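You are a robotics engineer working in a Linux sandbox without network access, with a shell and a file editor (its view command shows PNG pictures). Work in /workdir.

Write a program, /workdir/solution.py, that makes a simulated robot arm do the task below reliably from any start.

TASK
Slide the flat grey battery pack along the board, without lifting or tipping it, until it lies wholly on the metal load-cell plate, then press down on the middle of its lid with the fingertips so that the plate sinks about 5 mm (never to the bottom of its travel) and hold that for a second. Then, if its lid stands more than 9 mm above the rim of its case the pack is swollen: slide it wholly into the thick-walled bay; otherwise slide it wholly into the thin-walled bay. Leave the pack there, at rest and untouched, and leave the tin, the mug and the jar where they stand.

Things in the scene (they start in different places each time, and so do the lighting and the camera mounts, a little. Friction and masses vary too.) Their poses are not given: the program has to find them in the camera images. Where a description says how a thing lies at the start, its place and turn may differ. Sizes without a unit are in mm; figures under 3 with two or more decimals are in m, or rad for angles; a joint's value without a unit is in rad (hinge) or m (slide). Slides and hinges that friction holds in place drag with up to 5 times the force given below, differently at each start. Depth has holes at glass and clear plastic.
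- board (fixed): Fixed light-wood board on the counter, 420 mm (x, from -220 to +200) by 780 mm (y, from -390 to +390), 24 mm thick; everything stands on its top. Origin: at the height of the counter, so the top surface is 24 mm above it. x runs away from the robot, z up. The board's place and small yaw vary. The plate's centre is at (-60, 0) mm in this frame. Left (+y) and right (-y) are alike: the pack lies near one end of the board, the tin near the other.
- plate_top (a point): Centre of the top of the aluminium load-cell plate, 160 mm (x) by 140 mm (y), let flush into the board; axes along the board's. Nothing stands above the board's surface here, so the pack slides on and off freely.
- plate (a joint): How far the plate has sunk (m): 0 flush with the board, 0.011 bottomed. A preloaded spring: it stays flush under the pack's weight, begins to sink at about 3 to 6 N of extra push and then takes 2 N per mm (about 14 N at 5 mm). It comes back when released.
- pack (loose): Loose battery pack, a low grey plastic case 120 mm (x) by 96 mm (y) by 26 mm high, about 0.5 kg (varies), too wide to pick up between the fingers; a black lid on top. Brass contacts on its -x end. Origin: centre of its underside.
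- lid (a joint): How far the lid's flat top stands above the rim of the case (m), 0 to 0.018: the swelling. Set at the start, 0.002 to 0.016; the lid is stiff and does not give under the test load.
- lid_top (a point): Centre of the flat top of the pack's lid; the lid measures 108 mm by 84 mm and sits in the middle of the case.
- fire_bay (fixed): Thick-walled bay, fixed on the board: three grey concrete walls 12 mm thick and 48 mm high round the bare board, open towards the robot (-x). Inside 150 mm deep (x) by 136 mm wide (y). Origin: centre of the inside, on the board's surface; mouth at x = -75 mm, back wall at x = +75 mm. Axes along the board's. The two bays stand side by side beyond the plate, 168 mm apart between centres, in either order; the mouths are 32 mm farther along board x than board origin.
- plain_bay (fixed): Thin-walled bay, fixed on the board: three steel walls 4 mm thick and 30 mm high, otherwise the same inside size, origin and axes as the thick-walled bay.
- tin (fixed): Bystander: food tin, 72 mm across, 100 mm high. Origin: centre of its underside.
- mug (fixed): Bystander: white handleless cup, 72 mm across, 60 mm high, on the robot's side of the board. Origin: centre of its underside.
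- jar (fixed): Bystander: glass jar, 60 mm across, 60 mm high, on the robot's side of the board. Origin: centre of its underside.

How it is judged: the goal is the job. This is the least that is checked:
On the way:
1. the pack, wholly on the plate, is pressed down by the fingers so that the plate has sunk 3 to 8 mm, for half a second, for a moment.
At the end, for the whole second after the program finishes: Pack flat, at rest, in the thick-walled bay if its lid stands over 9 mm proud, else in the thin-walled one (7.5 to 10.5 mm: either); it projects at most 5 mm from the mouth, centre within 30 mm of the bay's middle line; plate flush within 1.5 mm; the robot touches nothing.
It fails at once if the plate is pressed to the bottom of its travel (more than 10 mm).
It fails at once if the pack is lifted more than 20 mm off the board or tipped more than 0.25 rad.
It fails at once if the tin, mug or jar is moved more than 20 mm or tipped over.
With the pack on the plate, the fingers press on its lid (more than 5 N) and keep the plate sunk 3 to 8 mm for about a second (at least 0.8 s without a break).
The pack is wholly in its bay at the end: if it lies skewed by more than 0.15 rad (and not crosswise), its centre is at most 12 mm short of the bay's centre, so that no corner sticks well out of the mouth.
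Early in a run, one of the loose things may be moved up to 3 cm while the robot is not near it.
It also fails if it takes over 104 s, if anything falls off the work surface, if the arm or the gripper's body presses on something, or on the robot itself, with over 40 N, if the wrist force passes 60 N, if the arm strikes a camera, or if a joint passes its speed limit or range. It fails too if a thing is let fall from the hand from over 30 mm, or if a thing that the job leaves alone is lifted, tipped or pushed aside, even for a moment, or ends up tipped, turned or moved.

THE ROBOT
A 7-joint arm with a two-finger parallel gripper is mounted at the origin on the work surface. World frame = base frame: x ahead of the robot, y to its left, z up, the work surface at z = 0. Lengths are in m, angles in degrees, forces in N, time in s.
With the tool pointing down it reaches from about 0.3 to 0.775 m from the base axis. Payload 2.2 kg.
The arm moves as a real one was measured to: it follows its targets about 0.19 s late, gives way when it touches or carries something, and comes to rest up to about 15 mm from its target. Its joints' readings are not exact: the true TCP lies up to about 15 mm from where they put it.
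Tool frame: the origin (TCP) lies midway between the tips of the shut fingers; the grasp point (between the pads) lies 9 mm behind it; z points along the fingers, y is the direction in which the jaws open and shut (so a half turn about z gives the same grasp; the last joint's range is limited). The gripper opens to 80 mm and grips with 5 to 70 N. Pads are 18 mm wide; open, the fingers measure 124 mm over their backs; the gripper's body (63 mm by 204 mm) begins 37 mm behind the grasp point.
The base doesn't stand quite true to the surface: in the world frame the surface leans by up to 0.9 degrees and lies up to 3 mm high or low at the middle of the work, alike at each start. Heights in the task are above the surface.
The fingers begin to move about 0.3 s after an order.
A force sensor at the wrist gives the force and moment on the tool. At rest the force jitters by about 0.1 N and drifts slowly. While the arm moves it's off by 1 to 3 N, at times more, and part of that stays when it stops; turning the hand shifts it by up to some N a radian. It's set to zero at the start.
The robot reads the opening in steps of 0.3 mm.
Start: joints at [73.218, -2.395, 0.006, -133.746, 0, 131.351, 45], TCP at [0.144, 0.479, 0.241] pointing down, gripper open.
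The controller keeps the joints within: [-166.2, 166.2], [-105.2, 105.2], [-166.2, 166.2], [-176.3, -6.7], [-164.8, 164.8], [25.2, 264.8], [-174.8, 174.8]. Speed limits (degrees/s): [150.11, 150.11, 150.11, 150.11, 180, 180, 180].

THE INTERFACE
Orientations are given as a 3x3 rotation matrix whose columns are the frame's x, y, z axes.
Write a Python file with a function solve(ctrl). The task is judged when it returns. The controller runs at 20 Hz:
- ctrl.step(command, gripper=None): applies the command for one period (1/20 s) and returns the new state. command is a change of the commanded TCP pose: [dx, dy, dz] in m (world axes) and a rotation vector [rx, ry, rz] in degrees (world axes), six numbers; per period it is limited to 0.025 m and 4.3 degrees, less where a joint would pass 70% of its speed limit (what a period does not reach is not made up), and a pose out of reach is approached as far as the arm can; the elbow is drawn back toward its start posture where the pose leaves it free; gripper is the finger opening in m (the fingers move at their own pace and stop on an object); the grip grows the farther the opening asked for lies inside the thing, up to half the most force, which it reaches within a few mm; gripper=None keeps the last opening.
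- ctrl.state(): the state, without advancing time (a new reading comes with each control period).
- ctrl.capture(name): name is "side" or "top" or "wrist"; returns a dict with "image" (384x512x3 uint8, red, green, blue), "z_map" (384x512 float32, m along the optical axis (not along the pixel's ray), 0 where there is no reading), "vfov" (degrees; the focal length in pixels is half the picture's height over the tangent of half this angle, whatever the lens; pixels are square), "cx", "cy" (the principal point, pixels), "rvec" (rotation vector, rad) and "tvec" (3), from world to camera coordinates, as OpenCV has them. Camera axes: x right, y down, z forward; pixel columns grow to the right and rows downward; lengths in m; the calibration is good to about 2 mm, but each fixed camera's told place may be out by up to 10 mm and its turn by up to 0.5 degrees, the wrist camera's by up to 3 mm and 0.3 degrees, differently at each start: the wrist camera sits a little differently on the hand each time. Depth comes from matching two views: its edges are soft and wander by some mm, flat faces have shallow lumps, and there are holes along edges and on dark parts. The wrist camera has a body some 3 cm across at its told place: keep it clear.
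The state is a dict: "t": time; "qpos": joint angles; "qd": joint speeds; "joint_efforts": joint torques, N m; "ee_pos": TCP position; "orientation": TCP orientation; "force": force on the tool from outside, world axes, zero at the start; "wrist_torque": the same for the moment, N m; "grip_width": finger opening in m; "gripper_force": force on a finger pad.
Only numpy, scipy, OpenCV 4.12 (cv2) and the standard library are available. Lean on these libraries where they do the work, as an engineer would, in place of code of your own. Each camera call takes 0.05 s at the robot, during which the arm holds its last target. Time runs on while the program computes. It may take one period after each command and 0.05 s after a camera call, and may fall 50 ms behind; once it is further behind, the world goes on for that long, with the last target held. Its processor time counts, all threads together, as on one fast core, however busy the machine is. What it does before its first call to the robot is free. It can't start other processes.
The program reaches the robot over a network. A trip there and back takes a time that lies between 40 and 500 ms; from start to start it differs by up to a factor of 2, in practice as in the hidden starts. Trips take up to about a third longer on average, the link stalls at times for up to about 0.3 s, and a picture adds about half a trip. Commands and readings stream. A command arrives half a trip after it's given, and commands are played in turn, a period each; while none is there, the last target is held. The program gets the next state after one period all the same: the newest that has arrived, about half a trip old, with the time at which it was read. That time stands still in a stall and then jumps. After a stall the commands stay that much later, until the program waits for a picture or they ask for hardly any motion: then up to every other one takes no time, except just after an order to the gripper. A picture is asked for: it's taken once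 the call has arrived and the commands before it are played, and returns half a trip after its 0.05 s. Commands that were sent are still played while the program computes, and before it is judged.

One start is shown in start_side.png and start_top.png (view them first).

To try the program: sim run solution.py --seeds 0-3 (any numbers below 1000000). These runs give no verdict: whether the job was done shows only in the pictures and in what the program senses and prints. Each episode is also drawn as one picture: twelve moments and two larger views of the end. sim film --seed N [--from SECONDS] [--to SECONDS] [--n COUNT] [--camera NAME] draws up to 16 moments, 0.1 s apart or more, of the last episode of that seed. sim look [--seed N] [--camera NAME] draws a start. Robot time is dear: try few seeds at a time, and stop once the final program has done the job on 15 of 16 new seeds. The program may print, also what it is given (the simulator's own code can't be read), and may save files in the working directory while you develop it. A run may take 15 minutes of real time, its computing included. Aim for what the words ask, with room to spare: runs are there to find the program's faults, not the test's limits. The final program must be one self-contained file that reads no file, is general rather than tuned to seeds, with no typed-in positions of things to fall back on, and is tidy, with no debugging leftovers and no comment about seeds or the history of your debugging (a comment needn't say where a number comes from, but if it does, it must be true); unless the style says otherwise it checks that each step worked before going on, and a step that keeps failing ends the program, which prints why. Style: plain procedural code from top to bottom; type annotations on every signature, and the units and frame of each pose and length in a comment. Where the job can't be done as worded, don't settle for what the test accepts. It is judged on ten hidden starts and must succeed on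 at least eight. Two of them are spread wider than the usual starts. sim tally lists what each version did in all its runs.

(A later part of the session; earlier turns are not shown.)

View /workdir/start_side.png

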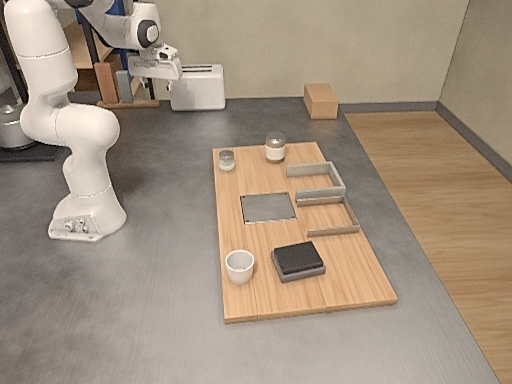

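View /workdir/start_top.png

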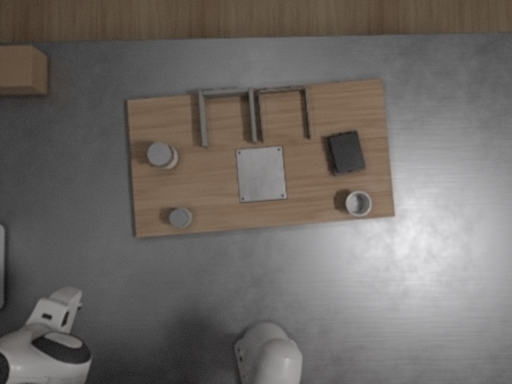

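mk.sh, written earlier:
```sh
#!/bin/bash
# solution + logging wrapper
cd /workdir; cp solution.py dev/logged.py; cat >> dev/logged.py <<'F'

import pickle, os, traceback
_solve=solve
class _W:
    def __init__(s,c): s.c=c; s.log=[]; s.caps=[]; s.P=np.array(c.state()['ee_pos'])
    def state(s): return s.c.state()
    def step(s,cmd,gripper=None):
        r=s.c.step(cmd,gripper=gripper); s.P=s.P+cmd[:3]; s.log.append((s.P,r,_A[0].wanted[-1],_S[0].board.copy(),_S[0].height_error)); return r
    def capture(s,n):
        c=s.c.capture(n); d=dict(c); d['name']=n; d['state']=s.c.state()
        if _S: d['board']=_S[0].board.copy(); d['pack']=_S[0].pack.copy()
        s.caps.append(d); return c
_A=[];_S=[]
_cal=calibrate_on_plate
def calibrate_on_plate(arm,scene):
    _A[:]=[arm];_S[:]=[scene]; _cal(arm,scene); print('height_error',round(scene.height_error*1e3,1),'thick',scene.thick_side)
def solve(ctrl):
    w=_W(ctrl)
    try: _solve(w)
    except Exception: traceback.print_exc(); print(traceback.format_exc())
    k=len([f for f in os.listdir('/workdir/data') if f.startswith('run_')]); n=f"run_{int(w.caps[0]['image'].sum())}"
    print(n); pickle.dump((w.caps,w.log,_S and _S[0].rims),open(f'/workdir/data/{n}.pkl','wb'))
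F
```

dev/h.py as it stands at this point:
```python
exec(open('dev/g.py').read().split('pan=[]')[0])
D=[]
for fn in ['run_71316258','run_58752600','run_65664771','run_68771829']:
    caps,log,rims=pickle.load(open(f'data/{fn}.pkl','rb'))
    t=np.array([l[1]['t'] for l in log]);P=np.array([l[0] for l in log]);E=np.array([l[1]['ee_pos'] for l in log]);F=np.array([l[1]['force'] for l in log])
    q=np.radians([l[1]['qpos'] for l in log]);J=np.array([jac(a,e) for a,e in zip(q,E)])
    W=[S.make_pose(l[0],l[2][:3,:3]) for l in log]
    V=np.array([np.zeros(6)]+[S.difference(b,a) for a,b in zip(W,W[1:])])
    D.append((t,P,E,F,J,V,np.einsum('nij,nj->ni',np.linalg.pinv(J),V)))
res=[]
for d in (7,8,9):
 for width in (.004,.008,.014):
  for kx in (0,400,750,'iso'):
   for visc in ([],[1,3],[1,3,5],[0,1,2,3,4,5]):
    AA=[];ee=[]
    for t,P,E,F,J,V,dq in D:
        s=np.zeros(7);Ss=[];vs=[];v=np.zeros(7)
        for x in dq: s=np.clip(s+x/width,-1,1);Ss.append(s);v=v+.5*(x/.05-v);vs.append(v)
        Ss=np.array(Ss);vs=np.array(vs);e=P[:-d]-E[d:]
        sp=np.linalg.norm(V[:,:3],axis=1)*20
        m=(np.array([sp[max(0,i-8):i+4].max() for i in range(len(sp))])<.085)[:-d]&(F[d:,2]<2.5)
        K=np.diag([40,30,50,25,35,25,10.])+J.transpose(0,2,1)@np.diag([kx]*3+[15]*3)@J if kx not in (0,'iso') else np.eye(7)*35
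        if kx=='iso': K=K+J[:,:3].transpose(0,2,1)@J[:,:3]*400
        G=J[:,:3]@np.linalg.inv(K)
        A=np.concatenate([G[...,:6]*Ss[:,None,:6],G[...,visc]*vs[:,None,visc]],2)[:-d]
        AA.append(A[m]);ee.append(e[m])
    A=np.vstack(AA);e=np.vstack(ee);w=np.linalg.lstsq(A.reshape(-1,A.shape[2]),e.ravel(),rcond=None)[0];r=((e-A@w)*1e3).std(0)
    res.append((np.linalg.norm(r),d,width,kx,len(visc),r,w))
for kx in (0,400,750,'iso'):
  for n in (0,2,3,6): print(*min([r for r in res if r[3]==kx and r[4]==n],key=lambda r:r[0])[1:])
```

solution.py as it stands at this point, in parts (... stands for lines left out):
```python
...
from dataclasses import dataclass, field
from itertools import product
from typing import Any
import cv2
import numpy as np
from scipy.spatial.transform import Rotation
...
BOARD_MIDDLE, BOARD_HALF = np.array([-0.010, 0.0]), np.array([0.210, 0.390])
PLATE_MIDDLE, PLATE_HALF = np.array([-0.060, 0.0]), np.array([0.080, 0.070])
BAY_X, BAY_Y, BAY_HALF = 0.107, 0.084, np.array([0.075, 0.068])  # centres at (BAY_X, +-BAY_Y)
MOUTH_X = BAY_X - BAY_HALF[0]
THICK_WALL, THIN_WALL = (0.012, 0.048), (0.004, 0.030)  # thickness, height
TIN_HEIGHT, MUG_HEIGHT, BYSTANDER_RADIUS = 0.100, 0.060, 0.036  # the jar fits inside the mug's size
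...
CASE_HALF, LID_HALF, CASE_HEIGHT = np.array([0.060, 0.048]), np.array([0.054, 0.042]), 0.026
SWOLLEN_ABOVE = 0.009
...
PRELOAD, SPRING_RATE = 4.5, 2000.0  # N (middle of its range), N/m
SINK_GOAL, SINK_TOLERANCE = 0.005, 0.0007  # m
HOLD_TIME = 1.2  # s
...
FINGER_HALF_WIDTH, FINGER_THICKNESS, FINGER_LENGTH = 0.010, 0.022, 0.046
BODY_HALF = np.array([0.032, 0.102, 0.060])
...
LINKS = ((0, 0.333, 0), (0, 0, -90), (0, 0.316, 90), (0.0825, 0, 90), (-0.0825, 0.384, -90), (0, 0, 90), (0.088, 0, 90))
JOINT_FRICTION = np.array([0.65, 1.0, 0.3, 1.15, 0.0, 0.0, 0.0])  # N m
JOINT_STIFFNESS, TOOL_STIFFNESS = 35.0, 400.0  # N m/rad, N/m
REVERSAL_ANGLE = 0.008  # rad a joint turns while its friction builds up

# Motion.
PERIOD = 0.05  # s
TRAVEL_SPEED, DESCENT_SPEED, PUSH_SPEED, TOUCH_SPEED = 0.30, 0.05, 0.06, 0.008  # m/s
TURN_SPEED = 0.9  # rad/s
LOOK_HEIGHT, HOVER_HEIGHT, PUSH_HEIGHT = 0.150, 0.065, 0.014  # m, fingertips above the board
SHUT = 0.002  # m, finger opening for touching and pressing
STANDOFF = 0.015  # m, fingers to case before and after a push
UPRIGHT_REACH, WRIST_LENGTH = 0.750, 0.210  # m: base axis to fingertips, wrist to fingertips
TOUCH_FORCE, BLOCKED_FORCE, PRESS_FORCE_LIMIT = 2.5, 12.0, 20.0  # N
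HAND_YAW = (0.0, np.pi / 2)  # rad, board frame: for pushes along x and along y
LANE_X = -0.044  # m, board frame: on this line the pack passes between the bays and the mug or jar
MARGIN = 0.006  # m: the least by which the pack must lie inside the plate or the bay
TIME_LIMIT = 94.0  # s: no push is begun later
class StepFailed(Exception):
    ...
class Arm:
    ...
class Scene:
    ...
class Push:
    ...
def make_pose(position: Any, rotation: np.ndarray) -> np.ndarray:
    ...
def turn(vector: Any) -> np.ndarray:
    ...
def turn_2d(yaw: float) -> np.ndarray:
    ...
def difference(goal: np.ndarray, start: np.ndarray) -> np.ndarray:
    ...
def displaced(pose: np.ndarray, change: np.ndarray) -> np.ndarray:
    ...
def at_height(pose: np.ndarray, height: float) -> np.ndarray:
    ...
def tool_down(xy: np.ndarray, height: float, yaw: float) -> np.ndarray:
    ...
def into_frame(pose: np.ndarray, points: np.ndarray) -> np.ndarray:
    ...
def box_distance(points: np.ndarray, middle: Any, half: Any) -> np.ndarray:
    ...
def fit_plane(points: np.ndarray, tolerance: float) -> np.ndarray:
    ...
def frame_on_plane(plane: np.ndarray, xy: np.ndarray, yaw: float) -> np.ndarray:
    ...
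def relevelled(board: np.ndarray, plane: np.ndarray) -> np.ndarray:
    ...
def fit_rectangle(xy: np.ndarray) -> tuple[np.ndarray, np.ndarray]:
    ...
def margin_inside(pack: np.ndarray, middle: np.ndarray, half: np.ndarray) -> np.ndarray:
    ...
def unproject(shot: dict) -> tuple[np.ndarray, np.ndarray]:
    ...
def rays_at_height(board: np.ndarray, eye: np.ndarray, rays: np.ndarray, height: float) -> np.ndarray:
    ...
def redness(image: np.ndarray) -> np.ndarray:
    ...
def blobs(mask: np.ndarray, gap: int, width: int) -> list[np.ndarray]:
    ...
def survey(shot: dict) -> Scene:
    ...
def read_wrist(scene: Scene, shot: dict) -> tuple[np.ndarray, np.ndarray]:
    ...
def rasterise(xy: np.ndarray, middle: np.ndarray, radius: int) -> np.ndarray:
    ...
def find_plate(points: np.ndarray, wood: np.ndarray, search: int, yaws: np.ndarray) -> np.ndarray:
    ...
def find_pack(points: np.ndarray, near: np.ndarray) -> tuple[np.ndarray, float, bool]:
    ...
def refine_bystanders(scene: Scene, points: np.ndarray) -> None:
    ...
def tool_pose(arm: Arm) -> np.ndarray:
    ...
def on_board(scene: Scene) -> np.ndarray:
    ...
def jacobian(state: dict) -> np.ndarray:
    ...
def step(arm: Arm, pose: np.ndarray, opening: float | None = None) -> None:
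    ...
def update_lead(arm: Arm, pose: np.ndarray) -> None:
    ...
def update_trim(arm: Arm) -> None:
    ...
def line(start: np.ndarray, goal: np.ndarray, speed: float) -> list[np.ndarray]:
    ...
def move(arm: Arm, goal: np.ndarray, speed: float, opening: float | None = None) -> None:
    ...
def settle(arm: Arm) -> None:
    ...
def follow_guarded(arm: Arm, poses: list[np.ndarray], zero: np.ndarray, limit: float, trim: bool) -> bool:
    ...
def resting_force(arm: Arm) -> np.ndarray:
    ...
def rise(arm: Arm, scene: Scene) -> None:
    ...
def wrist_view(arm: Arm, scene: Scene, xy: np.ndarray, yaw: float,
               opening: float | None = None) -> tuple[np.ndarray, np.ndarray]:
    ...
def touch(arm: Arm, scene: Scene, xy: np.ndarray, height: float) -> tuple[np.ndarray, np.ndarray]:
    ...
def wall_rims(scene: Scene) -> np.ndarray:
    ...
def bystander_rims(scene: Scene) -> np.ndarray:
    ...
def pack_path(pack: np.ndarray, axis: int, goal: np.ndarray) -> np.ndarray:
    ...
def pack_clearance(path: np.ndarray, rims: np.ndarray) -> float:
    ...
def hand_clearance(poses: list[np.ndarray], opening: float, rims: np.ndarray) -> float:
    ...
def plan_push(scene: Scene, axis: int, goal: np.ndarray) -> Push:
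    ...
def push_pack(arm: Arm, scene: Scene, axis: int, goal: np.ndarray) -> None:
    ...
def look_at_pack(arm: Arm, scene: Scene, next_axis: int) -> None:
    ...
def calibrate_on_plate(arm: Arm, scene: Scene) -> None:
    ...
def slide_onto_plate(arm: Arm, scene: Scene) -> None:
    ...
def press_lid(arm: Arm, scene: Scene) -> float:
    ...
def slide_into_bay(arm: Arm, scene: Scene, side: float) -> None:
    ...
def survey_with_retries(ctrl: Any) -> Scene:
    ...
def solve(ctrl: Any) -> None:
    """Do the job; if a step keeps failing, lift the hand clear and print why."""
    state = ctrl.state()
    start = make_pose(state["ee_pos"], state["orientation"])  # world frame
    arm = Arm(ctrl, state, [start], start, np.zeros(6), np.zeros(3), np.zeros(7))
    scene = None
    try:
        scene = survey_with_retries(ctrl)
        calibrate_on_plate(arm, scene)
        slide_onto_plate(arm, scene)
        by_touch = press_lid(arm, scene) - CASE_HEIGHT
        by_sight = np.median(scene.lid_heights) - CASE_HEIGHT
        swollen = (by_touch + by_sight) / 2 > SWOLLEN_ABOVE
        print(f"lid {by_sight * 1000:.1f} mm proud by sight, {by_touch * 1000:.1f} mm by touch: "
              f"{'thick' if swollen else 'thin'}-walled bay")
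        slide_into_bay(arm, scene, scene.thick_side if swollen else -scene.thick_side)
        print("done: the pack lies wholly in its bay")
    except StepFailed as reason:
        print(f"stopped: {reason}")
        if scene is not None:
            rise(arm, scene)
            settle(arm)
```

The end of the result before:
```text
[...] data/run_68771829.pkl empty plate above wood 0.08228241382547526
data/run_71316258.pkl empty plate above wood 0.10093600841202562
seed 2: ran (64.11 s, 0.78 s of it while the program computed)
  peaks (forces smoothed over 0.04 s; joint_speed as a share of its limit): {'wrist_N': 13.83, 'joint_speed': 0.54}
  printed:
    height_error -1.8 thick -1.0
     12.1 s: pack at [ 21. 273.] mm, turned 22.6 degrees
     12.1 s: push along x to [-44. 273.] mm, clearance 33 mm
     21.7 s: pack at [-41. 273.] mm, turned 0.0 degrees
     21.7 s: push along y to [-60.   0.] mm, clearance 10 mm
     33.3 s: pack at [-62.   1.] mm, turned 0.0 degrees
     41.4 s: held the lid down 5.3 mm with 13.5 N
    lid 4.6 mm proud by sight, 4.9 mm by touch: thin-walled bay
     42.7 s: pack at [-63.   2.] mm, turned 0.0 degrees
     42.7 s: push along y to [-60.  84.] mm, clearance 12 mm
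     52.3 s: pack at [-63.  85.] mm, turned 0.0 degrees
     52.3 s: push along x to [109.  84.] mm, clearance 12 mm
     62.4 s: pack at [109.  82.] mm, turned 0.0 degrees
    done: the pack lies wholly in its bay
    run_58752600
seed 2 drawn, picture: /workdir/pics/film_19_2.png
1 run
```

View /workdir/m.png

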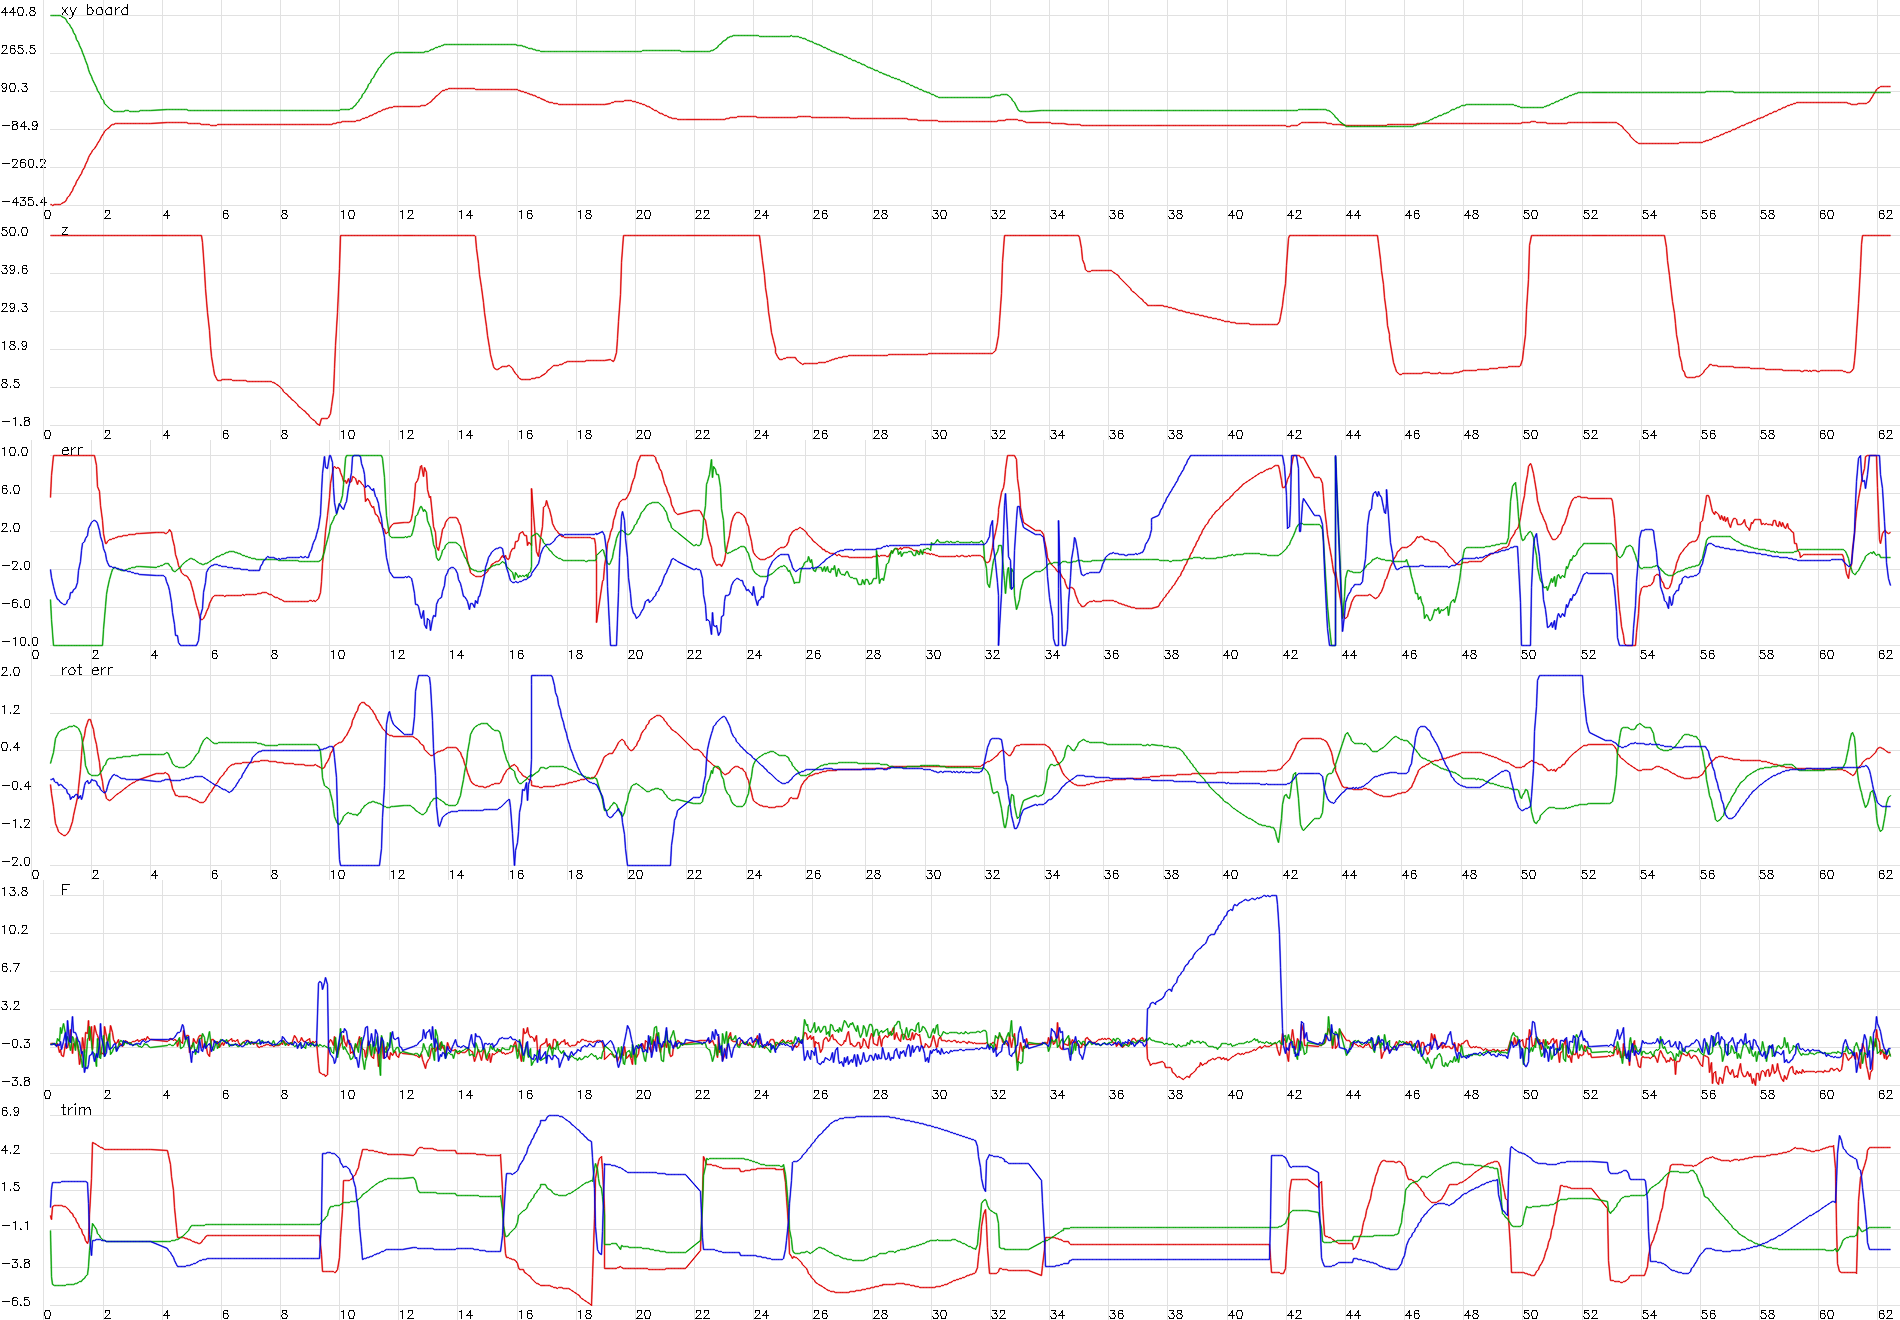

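```bash
cd /workdir; sed -i 's/0.150, 0.065, 0.014/0.150, 0.065, 0.015/; s|swollen = (by_touch + by_sight) / 2 > SWOLLEN_ABOVE|swollen = (2 * by_sight + by_touch) / 3 > SWOLLEN_ABOVE  # sight is the steadier measure|' solution.py; dev/mk.sh
cat > dev/st.py <<'E'
import pickle,numpy as np,sys,cv2,re
sys.path[:0]=['.']
import solution as S
txt=open(sys.argv[1]).read();ims=[]
for seed,fn in re.findall(r'seed (\d+): .*?(run_\d+)',txt,re.S):
    caps,log,rims=pickle.load(open(f'data/{fn}.pkl','rb'))
    T=[np.linalg.inv(l[3])@S.make_pose(l[1]['ee_pos'],l[1]['orientation']) for l in log];t=np.array([l[1]['t'] for l in log])
    by,wl=rims[:-144],rims[-144:]
    cb=np.array([S.hand_clearance([p],l[1]['grip_width'],by) for p,l in zip(T,log)]);cw=np.array([S.hand_clearance([p],l[1]['grip_width'],wl) for p,l in zip(T,log)])
    wz=np.array([(np.linalg.inv(l[3])@l[2])[2,3] for l in log]);z=np.array([p[2,3] for p in T]);op=np.array([l[1]['grip_width'] for l in log])
    low=np.array([i>12 and wz[i-12:i+1].max()<.0185 and op[i]>.02 for i in range(len(z))])
    r=max(np.hypot(*l[1]['ee_pos'][:2]) for l in log);q=np.array([l[1]['qpos'] for l in log])
    print(seed,'byst %.1f@%.0f wall %.1f@%.0f'%(cb.min()*1e3,t[cb.argmin()],cw.min()*1e3,t[cw.argmin()]),'z %.1f..%.1f'%((z[low].min()*1e3,z[low].max()*1e3) if low.any() else (0,0)),'reach %.3f q4 %.0f..%.0f q7 %.0f..%.0f'%(r,q[:,3].min(),q[:,3].max(),q[:,6].min(),q[:,6].max()),'holes',max(round(float((c['z_map'][120:240,200:300]==0).mean()),2) for c in caps[1:]),'stall %.2f'%max((t[i+1]-t[i]) for i in range(1,len(t)-1) if t[i]==t[i-1]) if (np.diff(t)==0).any() else '')
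    pick=[caps[2],caps[min(4,len(caps)-1)],caps[-1]] if len(caps)>2 else [caps[-1]]*3
    row=np.hstack([cv2.resize(c['image'][...,::-1],(320,240)) for c in pick]);cv2.putText(row,seed,(5,20),0,.7,(0,255,0),2);ims.append(row)
ims+=[ims[0]*0]*(len(ims)%2)
cv2.imwrite('w.png',np.vstack([np.hstack(ims[k:k+2]) for k in range(0,len(ims),2)]))
E
sim run dev/logged.py --seeds 10-15 > o.txt; grep -v drawn o.txt; python3 dev/st.py o.txt
```

View /workdir/w.png

```text
seed 10: ran (65.95 s, 0.84 s of it while the program computed)
  peaks (forces smoothed over 0.04 s; joint_speed as a share of its limit): {'wrist_N': 14.32, 'joint_speed': 0.55}
  printed:
    height_error 1.9 thick -1.0
     12.4 s: pack at [ 33. 293.] mm, turned -16.3 degrees
     12.4 s: push along x to [-44. 293.] mm, clearance 32 mm
     22.4 s: pack at [-45. 285.] mm, turned 0.0 degrees
     22.4 s: push along y to [-60.   0.] mm, clearance 10 mm
     34.9 s: pack at [-62.  -0.] mm, turned 0.0 degrees
     43.5 s: held the lid down 5.0 mm with 13.9 N
    lid 4.3 mm proud by sight, 4.2 mm by touch: thin-walled bay
     44.8 s: pack at [-61.  -0.] mm, turned 0.0 degrees
     44.8 s: push along y to [-60.  84.] mm, clearance 13 mm
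     54.3 s: pack at [-61.  88.] mm, turned 0.0 degrees
     54.3 s: push along x to [109.  84.] mm, clearance 10 mm
     64.2 s: pack at [110.  85.] mm, turned 0.0 degrees
    done: the pack lies wholly in its bay
    run_62283260
seed 11: ran (63.98 s, 0.81 s of it while the program computed)
  peaks (forces smoothed over 0.04 s; joint_speed as a share of its limit): {'wrist_N': 14.28, 'joint_speed': 0.54}
  printed:
    height_error 1.5 thick 1.0
     12.4 s: pack at [ -2. 263.] mm, turned 8.4 degrees
     12.4 s: push along x to [-44. 263.] mm, clearance 13 mm
     21.3 s: pack at [-41. 261.] mm, turned 0.8 degrees
     21.3 s: push along y to [-60.   0.] mm, clearance 10 mm
     33.2 s: pack at [-61.  -0.] mm, turned 0.0 degrees
     41.6 s: held the lid down 4.9 mm with 14.2 N
    lid 8.4 mm proud by sight, 7.3 mm by touch: thin-walled bay
     42.9 s: pack at [-59.   0.] mm, turned 0.0 degrees
     42.9 s: push along y to [-60. -84.] mm, clearance 13 mm
     52.3 s: pack at [-64. -87.] mm, turned 0.0 degrees
     52.3 s: push along x to [109. -84.] mm, clearance 13 mm
     62.3 s: pack at [110. -85.] mm, turned 0.0 degrees
    done: the pack lies wholly in its bay
    run_70743436
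seed 12: ran (65.12 s, 0.84 s of it while the program computed)
  peaks (forces smoothed over 0.04 s; joint_speed as a share of its limit): {'wrist_N': 13.74, 'joint_speed': 0.54}
  printed:
    height_error -3.9 thick -1.0
     12.8 s: pack at [  3. 272.] mm, turned -1.5 degrees
     12.8 s: push along x to [-44. 272.] mm, clearance 31 mm
     22.1 s: pack at [-42. 270.] mm, turned 0.0 degrees
     22.1 s: push along y to [-60.   0.] mm, clearance 9 mm
     34.4 s: pack at [-61.   4.] mm, turned 0.0 degrees
     42.5 s: held the lid down 5.1 mm with 13.7 N
    lid 12.7 mm proud by sight, 13.2 mm by touch: thick-walled bay
     43.8 s: pack at [-61.   3.] mm, turned 0.0 degrees
     43.8 s: push along y to [-60. -84.] mm, clearance 13 mm
     53.5 s: pack at [-58. -84.] mm, turned 0.0 degrees
     53.5 s: push along x to [109. -84.] mm, clearance 11 mm
     63.3 s: pack at [114. -85.] mm, turned -1.1 degrees
    done: the pack lies wholly in its bay
    run_64128323
seed 13: ran (66.52 s, 0.88 s of it while the program computed)
  peaks (forces smoothed over 0.04 s; joint_speed as a share of its limit): {'wrist_N': 14.28, 'joint_speed': 0.54}
  printed:
    height_error -1.7 thick -1.0
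     12.6 s: pack at [ 12. 286.] mm, turned 1.2 degrees
     12.6 s: push along x to [-44. 286.] mm, clearance 33 mm
     22.3 s: pack at [-39. 288.] mm, turned 0.0 degrees
     22.3 s: push along y to [-60.   0.] mm, clearance 9 mm
     35.2 s: pack at [-62.   3.] mm, turned 0.0 degrees
     43.6 s: held the lid down 5.2 mm with 14.0 N
    lid 5.1 mm proud by sight, 5.2 mm by touch: thin-walled bay
     45.0 s: pack at [-61.   4.] mm, turned 0.0 degrees
     45.0 s: push along y to [-60.  84.] mm, clearance 13 mm
     54.5 s: pack at [-62.  83.] mm, turned 0.0 degrees
     54.5 s: push along x to [109.  84.] mm, clearance 13 mm
     64.7 s: pack at [114.  85.] mm, turned 0.0 degrees
    done: the pack lies wholly in its bay
    run_64962193
seed 14: ran (64.41 s, 0.69 s of it while the program computed)
  peaks (forces smoothed over 0.04 s; joint_speed as a share of its limit): {'wrist_N': 13.8, 'joint_speed': 0.47}
  printed:
    height_error 0.7 thick 1.0
     12.6 s: pack at [  17. -263.] mm, turned -11.5 degrees
     12.6 s: push along x to [ -44. -263.] mm, clearance 31 mm
     22.2 s: pack at [ -42. -265.] mm, turned 0.0 degrees
     22.2 s: push along y to [-60.   0.] mm, clearance 11 mm
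     33.7 s: pack at [-60.   1.] mm, turned 0.0 degrees
     41.7 s: held the lid down 5.2 mm with 13.6 N
    lid 14.9 mm proud by sight, 13.2 mm by touch: thick-walled bay
     43.0 s: pack at [-60.   2.] mm, turned -0.8 degrees
     43.0 s: push along y to [-60.  84.] mm, clearance 13 mm
     52.6 s: pack at [-62.  85.] mm, turned 0.0 degrees
     52.6 s: push along x to [109.  84.] mm, clearance 13 mm
     62.6 s: pack at [110.  85.] mm, turned 0.0 degrees
    done: the pack lies wholly in its bay
    run_62032644
seed 15: ran (62.87 s, 0.71 s of it while the program computed)
  peaks (forces smoothed over 0.04 s; joint_speed as a share of its limit): {'wrist_N': 13.66, 'joint_speed': 0.55}
  printed:
    height_error -1.1 thick 1.0
     12.3 s: pack at [ 45. 258.] mm, turned -4.6 degrees
     12.3 s: push along x to [-44. 258.] mm, clearance 13 mm
     21.9 s: pack at [-45. 250.] mm, turned 0.7 degrees
     21.9 s: push along y to [-60.   0.] mm, clearance 10 mm
     33.0 s: pack at [-61.   1.] mm, turned -0.9 degrees
     40.6 s: held the lid down 5.0 mm with 13.6 N
    lid 5.6 mm proud by sight, 5.7 mm by touch: thin-walled bay
     41.9 s: pack at [-59.   2.] mm, turned 0.0 degrees
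     41.9 s: push along y to [-60. -84.] mm, clearance 13 mm
     51.5 s: pack at [-59. -81.] mm, turned 0.0 degrees
     51.5 s: push along x to [109. -84.] mm, clearance 13 mm
     61.2 s: pack at [112. -84.] mm, turned 0.0 degrees
    done: the pack lies wholly in its bay
    run_72528538
6 run
10 byst -31.7@2 wall -31.5@64 z 11.9..18.9 reach 0.739 q4 -154..-78 q7 -60..76 holes 0.0 stall 0.18
11 byst -31.3@2 wall -31.9@62 z 11.8..18.6 reach 0.713 q4 -155..-87 q7 -55..64 holes 0.01 stall 0.26
12 byst -17.8@2 wall -31.4@63 z 12.2..18.7 reach 0.724 q4 -152..-84 q7 -47..71 holes 0.01 stall 0.21
13 byst -12.3@24 wall -32.0@64 z 11.7..18.6 reach 0.754 q4 -149..-74 q7 -49..74 holes 0.08 stall 0.30
14 byst -31.9@1 wall -31.8@62 z 12.0..17.7 reach 0.635 q4 -164..-107 q7 -76..64 holes 0.01 stall 0.13
15 byst -31.7@2 wall -32.0@61 z 11.9..18.7 reach 0.682 q4 -165..-96 q7 -51..72 holes 0.0 stall 0.31
```

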